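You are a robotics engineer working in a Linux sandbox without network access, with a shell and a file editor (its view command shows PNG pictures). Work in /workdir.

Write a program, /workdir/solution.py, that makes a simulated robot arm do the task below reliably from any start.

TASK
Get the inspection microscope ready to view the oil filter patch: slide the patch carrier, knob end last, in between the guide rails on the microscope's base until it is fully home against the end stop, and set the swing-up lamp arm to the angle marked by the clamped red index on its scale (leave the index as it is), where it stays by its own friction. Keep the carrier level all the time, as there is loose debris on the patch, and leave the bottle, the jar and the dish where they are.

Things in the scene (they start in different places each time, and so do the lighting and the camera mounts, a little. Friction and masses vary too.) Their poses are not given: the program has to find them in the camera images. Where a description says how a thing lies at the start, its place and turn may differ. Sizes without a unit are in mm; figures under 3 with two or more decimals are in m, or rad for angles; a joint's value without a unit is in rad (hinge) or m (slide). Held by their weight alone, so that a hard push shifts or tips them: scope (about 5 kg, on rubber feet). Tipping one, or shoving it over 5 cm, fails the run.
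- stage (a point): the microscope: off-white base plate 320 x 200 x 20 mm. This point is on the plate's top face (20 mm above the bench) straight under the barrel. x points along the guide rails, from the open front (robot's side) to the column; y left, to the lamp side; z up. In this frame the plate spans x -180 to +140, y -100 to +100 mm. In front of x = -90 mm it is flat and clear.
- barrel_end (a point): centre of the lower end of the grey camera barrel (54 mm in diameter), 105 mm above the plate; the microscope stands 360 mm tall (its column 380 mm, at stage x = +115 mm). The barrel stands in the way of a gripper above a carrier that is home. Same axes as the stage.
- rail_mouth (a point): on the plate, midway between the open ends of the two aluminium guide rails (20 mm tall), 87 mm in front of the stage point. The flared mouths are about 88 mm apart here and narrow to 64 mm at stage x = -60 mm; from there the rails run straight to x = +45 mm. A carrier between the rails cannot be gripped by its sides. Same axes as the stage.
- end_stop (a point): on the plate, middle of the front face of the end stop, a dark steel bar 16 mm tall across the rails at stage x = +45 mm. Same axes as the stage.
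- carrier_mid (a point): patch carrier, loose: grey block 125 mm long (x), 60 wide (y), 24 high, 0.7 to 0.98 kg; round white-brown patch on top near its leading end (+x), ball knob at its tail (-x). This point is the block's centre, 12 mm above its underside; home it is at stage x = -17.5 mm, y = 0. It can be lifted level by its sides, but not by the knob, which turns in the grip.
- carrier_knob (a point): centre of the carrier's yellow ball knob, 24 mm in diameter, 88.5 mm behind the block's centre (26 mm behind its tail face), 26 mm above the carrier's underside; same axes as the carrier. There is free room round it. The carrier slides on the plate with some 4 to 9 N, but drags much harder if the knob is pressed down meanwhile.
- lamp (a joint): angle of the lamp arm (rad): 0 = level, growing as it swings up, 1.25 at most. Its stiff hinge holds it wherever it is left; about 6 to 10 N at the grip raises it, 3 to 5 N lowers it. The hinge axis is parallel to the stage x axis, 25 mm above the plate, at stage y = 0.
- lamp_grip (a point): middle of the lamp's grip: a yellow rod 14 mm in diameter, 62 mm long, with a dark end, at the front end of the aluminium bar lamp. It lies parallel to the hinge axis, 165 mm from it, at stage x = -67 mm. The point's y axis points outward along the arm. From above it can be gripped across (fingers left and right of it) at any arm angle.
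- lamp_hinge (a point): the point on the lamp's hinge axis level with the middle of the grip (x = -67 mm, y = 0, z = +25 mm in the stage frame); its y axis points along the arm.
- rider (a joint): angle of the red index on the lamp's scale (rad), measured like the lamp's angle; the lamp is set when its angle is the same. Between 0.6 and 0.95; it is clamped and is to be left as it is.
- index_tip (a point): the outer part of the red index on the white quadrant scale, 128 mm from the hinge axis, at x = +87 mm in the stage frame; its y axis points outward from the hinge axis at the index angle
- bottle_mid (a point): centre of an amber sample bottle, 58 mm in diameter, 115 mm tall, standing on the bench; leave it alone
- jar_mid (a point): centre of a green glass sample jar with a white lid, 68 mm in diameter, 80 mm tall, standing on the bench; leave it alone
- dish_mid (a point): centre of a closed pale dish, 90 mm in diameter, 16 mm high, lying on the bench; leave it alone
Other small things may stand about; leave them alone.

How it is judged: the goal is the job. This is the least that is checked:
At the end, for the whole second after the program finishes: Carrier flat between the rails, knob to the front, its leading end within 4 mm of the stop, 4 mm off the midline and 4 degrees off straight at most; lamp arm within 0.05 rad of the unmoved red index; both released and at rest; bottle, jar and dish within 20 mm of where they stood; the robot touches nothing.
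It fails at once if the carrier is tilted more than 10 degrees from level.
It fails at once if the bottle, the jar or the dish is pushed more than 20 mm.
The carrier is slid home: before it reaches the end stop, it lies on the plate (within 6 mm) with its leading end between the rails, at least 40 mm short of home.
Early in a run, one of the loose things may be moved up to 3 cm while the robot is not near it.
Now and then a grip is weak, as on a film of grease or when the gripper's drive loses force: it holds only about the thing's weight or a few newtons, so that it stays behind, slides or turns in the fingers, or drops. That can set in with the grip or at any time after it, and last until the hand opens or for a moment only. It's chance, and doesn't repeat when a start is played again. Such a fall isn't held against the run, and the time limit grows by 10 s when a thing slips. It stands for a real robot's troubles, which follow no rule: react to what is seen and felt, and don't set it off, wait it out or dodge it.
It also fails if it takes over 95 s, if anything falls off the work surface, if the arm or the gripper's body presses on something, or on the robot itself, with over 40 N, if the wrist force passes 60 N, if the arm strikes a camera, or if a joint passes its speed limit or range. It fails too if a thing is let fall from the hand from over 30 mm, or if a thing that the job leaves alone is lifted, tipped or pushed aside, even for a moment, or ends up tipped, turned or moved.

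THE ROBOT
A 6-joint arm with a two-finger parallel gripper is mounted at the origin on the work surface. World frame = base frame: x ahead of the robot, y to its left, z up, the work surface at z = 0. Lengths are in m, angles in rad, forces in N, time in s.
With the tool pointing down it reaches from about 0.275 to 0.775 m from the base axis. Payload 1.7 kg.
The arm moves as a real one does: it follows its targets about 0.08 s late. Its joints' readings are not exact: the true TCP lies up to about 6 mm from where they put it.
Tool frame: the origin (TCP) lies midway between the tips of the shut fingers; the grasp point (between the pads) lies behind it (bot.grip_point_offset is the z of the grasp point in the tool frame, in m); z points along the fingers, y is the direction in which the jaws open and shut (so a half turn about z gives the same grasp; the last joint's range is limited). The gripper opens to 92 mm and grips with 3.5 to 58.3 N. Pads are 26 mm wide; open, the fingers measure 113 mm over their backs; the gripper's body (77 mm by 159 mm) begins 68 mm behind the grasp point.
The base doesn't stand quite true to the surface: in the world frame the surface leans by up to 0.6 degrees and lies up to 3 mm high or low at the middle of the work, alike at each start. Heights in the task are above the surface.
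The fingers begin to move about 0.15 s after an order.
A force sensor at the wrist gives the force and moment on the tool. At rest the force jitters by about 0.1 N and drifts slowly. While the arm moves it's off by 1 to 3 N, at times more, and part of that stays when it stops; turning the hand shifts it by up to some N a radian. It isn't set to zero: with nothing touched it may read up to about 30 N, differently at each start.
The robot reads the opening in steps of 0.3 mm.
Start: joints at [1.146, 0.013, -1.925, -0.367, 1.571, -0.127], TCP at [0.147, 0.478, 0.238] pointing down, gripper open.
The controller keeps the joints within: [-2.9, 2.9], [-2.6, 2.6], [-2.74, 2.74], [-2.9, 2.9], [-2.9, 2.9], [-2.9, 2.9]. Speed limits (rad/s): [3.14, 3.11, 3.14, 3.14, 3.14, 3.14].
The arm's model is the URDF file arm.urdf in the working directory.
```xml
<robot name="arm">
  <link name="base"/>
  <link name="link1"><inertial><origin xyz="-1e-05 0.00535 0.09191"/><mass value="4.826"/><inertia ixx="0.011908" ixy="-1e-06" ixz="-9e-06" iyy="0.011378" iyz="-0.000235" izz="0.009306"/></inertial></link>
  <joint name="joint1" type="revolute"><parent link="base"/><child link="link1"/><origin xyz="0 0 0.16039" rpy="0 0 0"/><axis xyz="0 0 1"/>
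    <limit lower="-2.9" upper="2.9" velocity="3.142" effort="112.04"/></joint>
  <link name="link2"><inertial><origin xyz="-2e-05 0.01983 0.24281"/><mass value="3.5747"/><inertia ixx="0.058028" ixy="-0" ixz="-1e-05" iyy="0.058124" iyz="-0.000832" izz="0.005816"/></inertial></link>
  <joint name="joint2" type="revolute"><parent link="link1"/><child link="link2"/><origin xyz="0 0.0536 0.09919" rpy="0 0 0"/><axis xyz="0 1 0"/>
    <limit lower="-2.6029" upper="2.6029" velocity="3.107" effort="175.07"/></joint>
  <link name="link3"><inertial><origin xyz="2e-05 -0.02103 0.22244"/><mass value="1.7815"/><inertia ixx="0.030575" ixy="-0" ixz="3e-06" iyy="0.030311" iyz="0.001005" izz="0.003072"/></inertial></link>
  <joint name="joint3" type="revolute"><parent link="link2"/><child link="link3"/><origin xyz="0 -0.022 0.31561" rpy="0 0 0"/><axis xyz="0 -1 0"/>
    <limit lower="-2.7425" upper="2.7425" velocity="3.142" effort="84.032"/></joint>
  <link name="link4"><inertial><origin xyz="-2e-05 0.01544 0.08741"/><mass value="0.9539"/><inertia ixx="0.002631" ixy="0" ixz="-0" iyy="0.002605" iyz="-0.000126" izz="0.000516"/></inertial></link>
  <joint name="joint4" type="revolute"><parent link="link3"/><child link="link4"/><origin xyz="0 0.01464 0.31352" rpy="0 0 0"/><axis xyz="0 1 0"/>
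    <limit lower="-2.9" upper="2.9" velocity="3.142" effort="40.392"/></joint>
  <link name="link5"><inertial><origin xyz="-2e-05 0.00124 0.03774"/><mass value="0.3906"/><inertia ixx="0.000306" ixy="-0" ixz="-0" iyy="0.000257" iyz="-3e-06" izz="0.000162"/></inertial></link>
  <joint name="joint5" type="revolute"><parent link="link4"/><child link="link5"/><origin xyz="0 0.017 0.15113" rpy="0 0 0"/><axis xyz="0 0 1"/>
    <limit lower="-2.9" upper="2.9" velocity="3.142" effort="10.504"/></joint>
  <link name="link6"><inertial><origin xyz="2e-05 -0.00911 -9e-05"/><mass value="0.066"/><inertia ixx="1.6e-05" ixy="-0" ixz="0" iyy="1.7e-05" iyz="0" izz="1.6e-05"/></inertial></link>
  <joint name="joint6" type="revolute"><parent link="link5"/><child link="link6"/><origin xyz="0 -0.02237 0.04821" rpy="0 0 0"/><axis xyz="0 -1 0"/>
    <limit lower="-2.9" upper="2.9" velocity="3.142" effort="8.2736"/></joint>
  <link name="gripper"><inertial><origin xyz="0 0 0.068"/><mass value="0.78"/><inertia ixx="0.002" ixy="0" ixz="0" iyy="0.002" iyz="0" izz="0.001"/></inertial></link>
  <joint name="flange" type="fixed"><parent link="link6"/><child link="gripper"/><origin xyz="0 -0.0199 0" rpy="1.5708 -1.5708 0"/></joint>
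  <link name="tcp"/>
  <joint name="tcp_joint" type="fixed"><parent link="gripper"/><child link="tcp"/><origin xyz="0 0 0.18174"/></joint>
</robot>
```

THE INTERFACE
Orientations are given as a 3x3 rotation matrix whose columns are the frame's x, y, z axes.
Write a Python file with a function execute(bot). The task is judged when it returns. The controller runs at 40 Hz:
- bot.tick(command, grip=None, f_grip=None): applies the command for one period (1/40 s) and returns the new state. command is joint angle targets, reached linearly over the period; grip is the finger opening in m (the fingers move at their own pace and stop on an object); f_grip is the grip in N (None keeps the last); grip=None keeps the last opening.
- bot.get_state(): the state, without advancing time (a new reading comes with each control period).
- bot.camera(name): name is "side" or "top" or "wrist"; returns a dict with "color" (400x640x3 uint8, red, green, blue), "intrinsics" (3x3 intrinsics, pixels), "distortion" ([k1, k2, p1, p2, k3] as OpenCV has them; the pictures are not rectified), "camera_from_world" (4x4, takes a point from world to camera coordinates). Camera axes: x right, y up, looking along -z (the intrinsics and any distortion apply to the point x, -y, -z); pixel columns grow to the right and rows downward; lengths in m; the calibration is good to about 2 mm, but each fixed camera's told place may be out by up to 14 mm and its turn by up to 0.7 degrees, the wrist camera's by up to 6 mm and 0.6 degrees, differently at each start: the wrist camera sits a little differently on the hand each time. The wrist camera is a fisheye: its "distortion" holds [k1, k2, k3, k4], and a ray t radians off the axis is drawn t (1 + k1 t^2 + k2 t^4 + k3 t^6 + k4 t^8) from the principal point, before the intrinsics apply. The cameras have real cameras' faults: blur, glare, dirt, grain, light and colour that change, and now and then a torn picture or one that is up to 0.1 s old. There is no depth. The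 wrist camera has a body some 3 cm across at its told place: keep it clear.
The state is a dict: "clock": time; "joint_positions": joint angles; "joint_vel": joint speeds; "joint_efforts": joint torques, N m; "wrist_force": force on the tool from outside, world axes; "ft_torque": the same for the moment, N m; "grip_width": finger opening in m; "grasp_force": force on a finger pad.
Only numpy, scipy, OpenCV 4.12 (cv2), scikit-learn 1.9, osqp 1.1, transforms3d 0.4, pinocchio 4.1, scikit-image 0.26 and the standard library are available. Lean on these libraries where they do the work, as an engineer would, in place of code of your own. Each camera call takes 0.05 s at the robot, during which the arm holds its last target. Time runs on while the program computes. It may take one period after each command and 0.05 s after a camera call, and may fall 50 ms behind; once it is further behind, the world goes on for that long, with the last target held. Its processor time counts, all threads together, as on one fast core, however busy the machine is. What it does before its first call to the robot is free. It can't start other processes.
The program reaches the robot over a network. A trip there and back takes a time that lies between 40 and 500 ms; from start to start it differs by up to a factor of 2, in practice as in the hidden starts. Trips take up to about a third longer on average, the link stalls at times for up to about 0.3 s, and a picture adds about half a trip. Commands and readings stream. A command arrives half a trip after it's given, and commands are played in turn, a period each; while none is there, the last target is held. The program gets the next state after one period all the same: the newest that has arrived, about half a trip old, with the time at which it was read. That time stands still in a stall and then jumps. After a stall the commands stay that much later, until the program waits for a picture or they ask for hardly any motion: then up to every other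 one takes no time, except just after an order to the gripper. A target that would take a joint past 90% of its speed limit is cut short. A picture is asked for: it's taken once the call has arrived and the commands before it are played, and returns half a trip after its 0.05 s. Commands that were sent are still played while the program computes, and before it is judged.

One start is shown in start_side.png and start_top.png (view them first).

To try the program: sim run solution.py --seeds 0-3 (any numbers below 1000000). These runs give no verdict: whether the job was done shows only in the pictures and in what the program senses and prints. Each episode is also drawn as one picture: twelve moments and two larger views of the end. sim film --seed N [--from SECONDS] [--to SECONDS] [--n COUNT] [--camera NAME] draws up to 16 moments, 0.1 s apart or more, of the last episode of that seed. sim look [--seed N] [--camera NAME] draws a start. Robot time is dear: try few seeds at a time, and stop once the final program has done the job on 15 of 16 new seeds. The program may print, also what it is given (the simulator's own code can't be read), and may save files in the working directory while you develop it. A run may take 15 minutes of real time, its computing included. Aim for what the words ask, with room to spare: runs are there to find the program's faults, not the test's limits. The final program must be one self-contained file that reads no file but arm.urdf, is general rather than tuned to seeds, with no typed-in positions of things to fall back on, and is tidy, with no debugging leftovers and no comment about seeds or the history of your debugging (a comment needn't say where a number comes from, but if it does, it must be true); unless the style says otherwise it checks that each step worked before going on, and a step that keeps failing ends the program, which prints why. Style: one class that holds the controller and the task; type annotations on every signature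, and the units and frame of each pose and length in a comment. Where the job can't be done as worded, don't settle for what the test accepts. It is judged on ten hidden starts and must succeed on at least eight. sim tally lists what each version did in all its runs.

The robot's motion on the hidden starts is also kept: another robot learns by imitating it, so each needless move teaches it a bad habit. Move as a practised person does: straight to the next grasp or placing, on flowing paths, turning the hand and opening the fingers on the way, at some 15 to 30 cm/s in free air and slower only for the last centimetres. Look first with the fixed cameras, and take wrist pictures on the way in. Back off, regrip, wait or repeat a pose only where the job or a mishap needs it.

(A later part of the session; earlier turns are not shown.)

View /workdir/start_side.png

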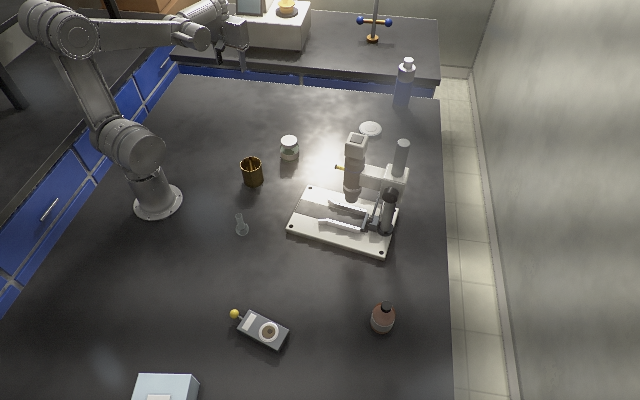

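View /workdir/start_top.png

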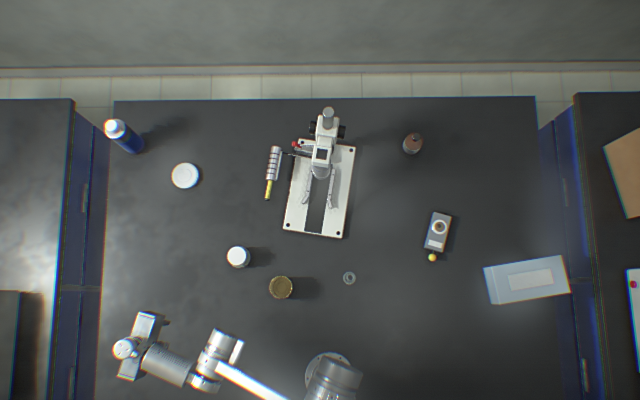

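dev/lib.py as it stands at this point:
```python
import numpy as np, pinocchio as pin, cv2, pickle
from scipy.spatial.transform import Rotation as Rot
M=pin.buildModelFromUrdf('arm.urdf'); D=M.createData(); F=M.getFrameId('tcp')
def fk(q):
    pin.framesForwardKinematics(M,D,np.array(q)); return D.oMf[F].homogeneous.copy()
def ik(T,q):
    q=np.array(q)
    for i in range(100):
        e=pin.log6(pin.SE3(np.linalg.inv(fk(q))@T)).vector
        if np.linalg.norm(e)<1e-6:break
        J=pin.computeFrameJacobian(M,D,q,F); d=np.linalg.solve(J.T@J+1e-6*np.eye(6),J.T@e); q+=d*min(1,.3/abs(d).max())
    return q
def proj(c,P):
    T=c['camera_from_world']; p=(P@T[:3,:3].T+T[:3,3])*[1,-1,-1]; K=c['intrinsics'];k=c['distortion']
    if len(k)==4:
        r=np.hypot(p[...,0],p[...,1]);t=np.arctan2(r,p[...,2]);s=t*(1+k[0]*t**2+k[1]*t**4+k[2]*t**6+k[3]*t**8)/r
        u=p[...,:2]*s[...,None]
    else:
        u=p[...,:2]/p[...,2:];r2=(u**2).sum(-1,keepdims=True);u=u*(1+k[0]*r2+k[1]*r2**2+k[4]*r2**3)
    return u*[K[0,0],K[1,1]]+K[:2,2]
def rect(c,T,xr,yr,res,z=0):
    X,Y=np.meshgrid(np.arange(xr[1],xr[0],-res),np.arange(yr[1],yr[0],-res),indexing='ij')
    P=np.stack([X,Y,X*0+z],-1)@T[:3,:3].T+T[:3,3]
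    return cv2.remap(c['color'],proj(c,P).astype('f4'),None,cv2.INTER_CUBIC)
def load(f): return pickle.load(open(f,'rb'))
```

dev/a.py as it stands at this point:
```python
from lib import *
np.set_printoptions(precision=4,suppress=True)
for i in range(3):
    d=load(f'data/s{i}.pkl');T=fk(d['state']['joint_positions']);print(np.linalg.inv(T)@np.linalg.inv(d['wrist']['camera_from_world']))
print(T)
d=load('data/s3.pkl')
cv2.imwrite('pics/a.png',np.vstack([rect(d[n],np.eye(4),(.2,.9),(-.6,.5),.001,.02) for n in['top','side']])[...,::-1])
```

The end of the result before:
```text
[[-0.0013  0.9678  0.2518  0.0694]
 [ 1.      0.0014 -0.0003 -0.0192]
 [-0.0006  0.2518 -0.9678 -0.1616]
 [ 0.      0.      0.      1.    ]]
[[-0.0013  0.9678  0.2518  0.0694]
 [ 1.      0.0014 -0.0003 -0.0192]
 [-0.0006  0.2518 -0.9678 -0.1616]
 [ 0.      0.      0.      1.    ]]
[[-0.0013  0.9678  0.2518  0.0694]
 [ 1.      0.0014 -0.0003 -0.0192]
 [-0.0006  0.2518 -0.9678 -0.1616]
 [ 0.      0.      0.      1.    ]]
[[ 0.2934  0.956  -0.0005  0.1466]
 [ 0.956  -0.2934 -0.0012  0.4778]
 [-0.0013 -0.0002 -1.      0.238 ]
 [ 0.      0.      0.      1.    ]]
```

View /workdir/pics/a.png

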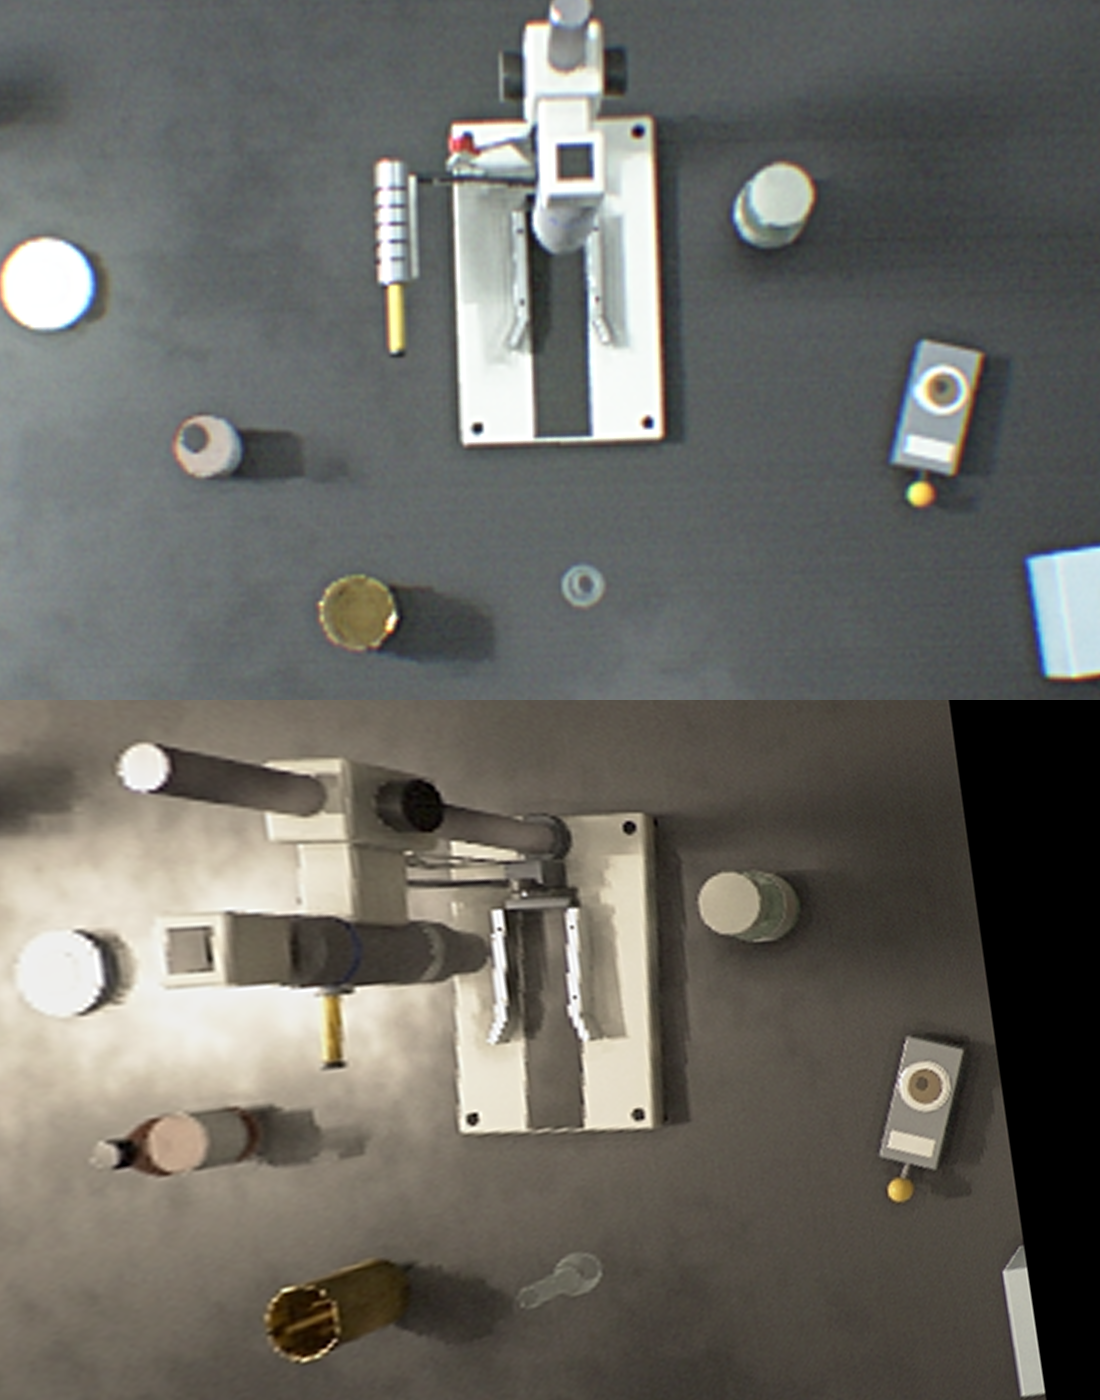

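```bash
cd /workdir; cat dev/lib.py > dev/survey.py; cat >> dev/survey.py <<'E'
def pose(base,yaw,p,tilt):
    R=Rot.from_euler('z',yaw,degrees=True).as_matrix();T=np.eye(4)
    T[:3,:3]=R@Rot.from_euler('y',-tilt,degrees=True).as_matrix()@np.diag([1,-1,-1.]);T[:3,3]=base+R@np.array(p);return T
def execute(bot):
    q=bot.get_state()['joint_positions'];S=np.array([.638,-.057,.02]);C=np.array([.492,-.438,0]);out=[]
    for T,dur,g in [(pose(S,1.7,[-.12,.15,.19],25),2.2,.092),(pose(S,1.7,[-.09,.155,.13],25),.8,.05),(pose(S,1.7,[-.13,.08,.17],35),1,.05),(pose(S,1.7,[-.14,0,.09],25),1,.05),(pose(S,1.7,[-.14,0,.03],15),1,.06),(pose(S,1.7,[-.16,-.05,.12],10),1,.0),(pose(C,-12,[-.02,0,.10],10),1.8,.092),(pose(C,-12,[-.01,0,.06],10),.6,.092)]:
        q1=ik(T,q);n=int(dur*40)
        for i in range(n):
            u=(i+1)/n;bot.tick(q+(q1-q)*(10*u**3-15*u**4+6*u**5),grip=g)
        q=q1
        for i in range(8):bot.tick(q)
        c=bot.camera('wrist');s=bot.tick(q);c['state']=s;out.append(c);print(q.round(2),((fk(s['joint_positions'])-T)[:3,3]*1e3).round(2),s['wrist_force'].round(1))
    pickle.dump(out,open('data/survey.pkl','wb'))
E
sim run dev/survey.py --seeds 3; cat > dev/a.py <<'E'
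from lib import *
o=load('data/survey.pkl')
ims=[cv2.resize(c['color'][...,::-1],None,fx=1.5,fy=1.5,interpolation=cv2.INTER_CUBIC) for c in o]
for k in range(2):cv2.imwrite(f'pics/a{k}.png',np.vstack([np.hstack(ims[k*4+j*2:k*4+j*2+2]) for j in range(2)]))
E
python dev/a.py
```

View /workdir/pics/a0.png

View /workdir/pics/a1.png

```text
seed 3: ran (15.3 s)
  peaks (forces smoothed over 0.04 s; joint_speed as a share of its limit): {'wrist_N': 0.72, 'joint_speed': 0.32}
  printed:
    [ 0.06  0.14 -2.32 -1.32  1.56  0.02] [0.05 0.18 0.16] [ 3.9 -0.1  0.2]
    [ 0.06  0.42 -2.24 -1.53  1.56  0.03] [-0.24 -0.3  -0.73] [ 4.1 -0.4  0.4]
    [-0.13  0.34 -2.47 -1.85  1.66 -0.13] [0.27 0.28 0.5 ] [ 3.9 -0.3  0.1]
    [-0.31  0.49 -2.42 -1.75  1.71 -0.31] [-0.17 -0.15 -0.26] [ 3.8 -0.3  0.3]
    [-0.28  0.59 -2.32 -1.59  1.65 -0.3 ] [-0.08  0.02 -0.17] [ 3.5 -0.1  0.1]
    [-0.39  0.17 -2.28 -1.04  1.64 -0.41] [0.1  0.37 0.06] [ 4.1 -0.4  0. ]
    [-0.88  0.63 -1.73 -0.92  1.68 -0.66] [ 0.01  0.16 -0.02] [ 4.1 -0.4  0.1]
    [-0.87  0.74 -1.7  -1.01  1.68 -0.65] [-0.34  0.17 -1.29] [ 3.5 -0.6  0.4]
seed 3 drawn, picture: /workdir/pics/film_17_3.png
1 run
```

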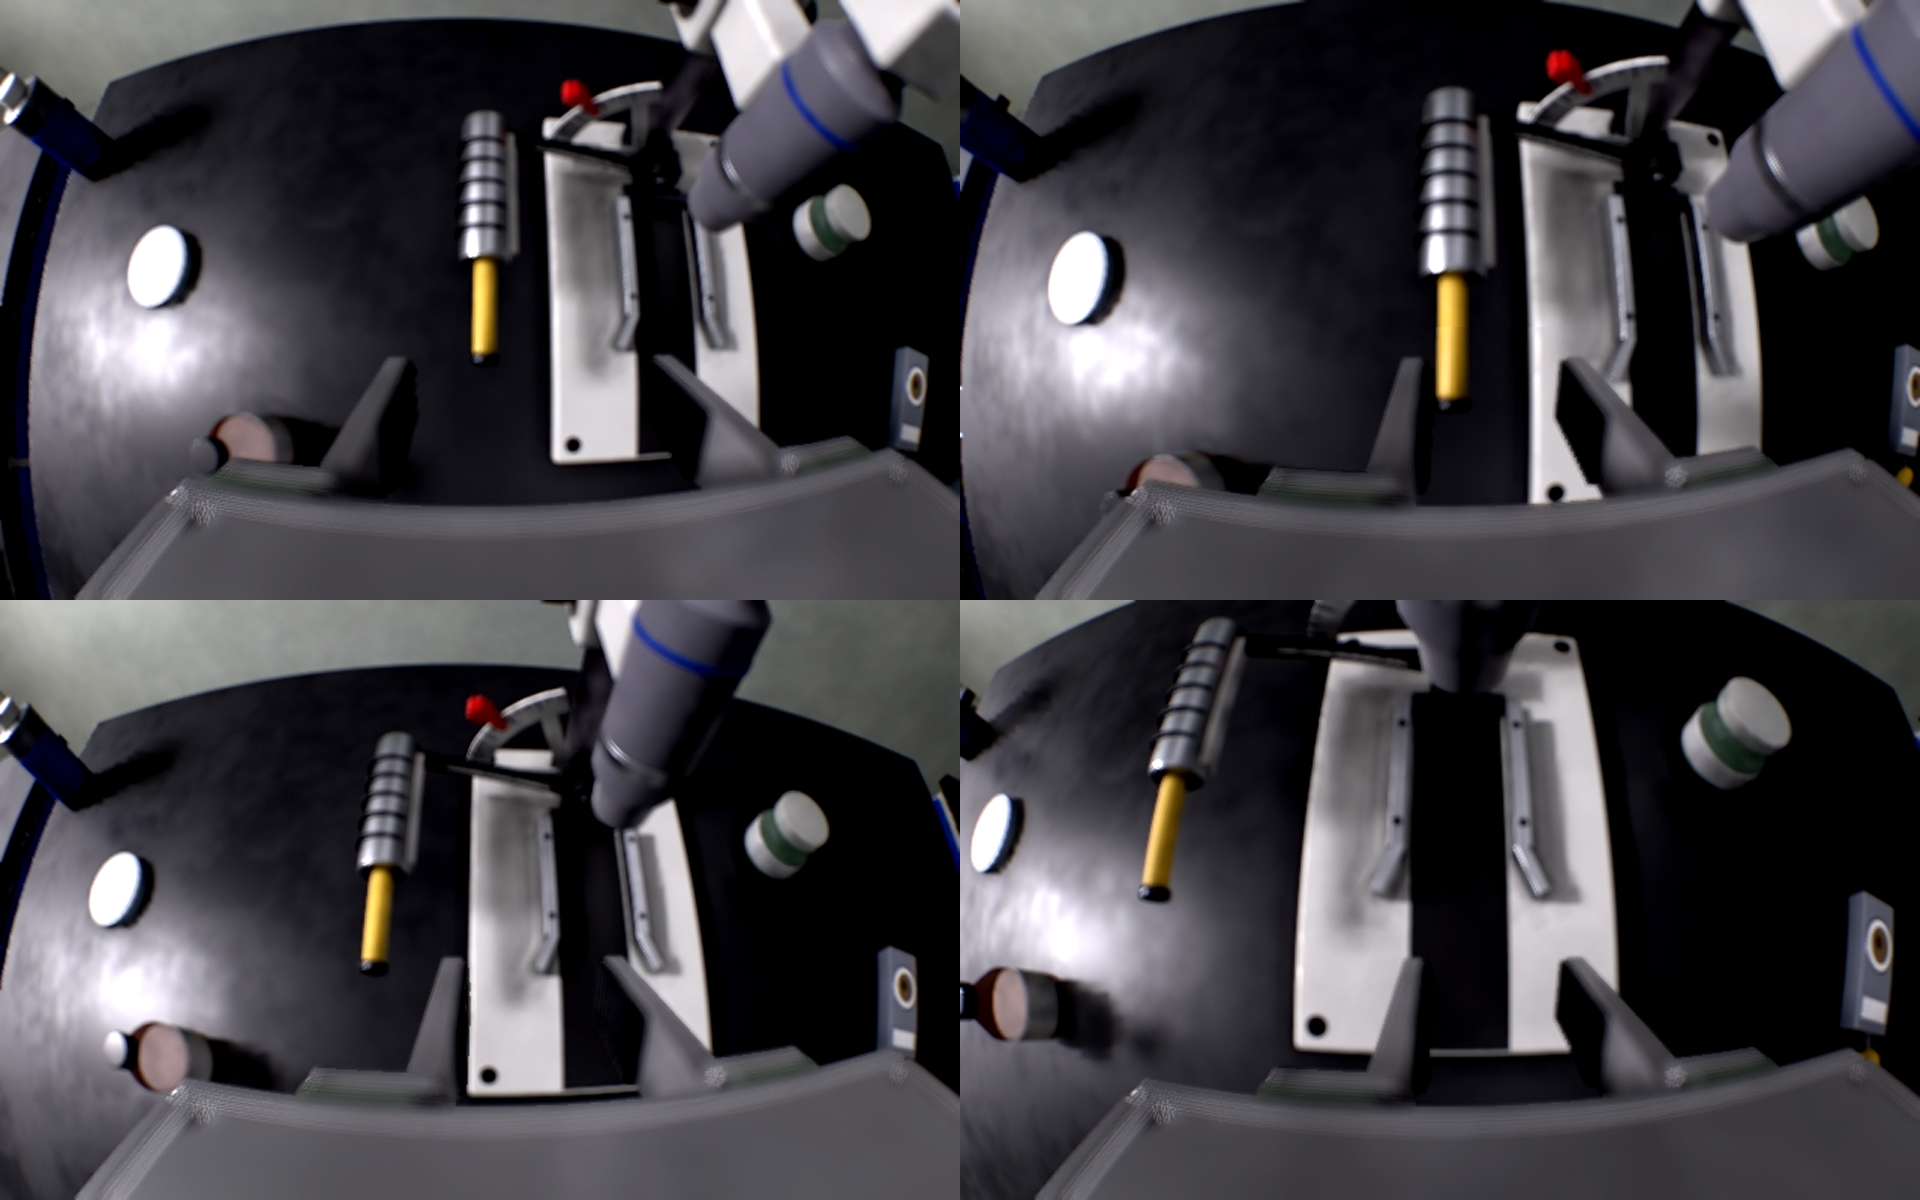

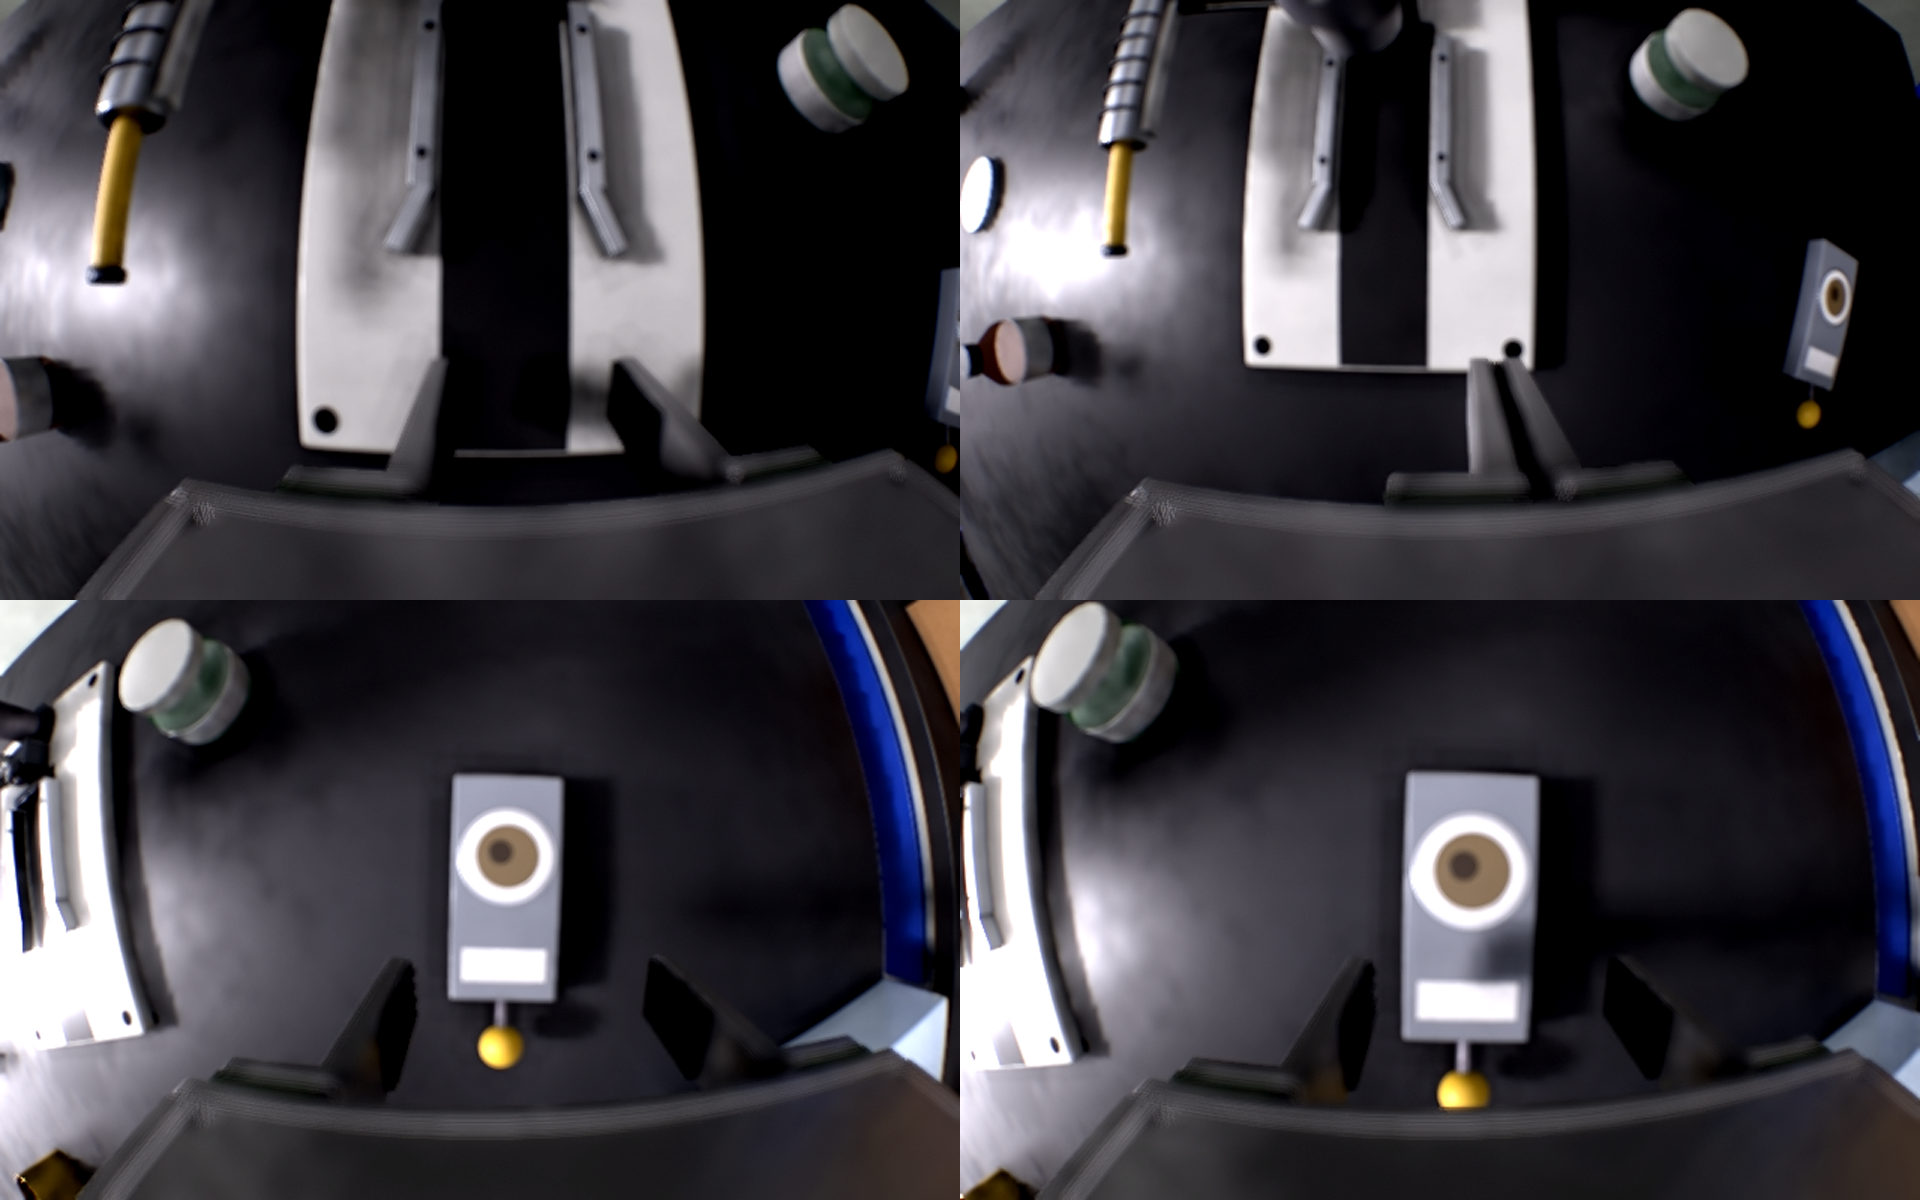

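```bash
cd /workdir; cat > dev/a.py <<'E'
from lib import *
o=load('data/survey.pkl')
def fr(p,y):
    T=np.eye(4);T[:3,:3]=Rot.from_euler('z',y,degrees=True).as_matrix();T[:3,3]=p;return T
S=fr([.638,-.057,.02],1.7);C=fr([.492,-.438,.024],-12)
a=[rect(o[i],S,(-.22,.18),(-.125,.125),.0005) for i in (3,0)]+[rect(o[7],C,(-.08,.08),(-.05,.05),.0002)]
z=np.vstack([cv2.resize(o[i]['color'][y:y+50,x:x+60],None,fx=8,fy=8,interpolation=cv2.INTER_CUBIC) for i,x,y in[(1,380,25),(2,300,52)]])
cv2.imwrite('pics/a.png',(255*(np.hstack([x[:800] for x in a]+[z])[...,::-1]/255)**.7).astype('u1'))
E
python dev/a.py
```

View /workdir/pics/a.png

View /workdir/pics/film_17_3.png

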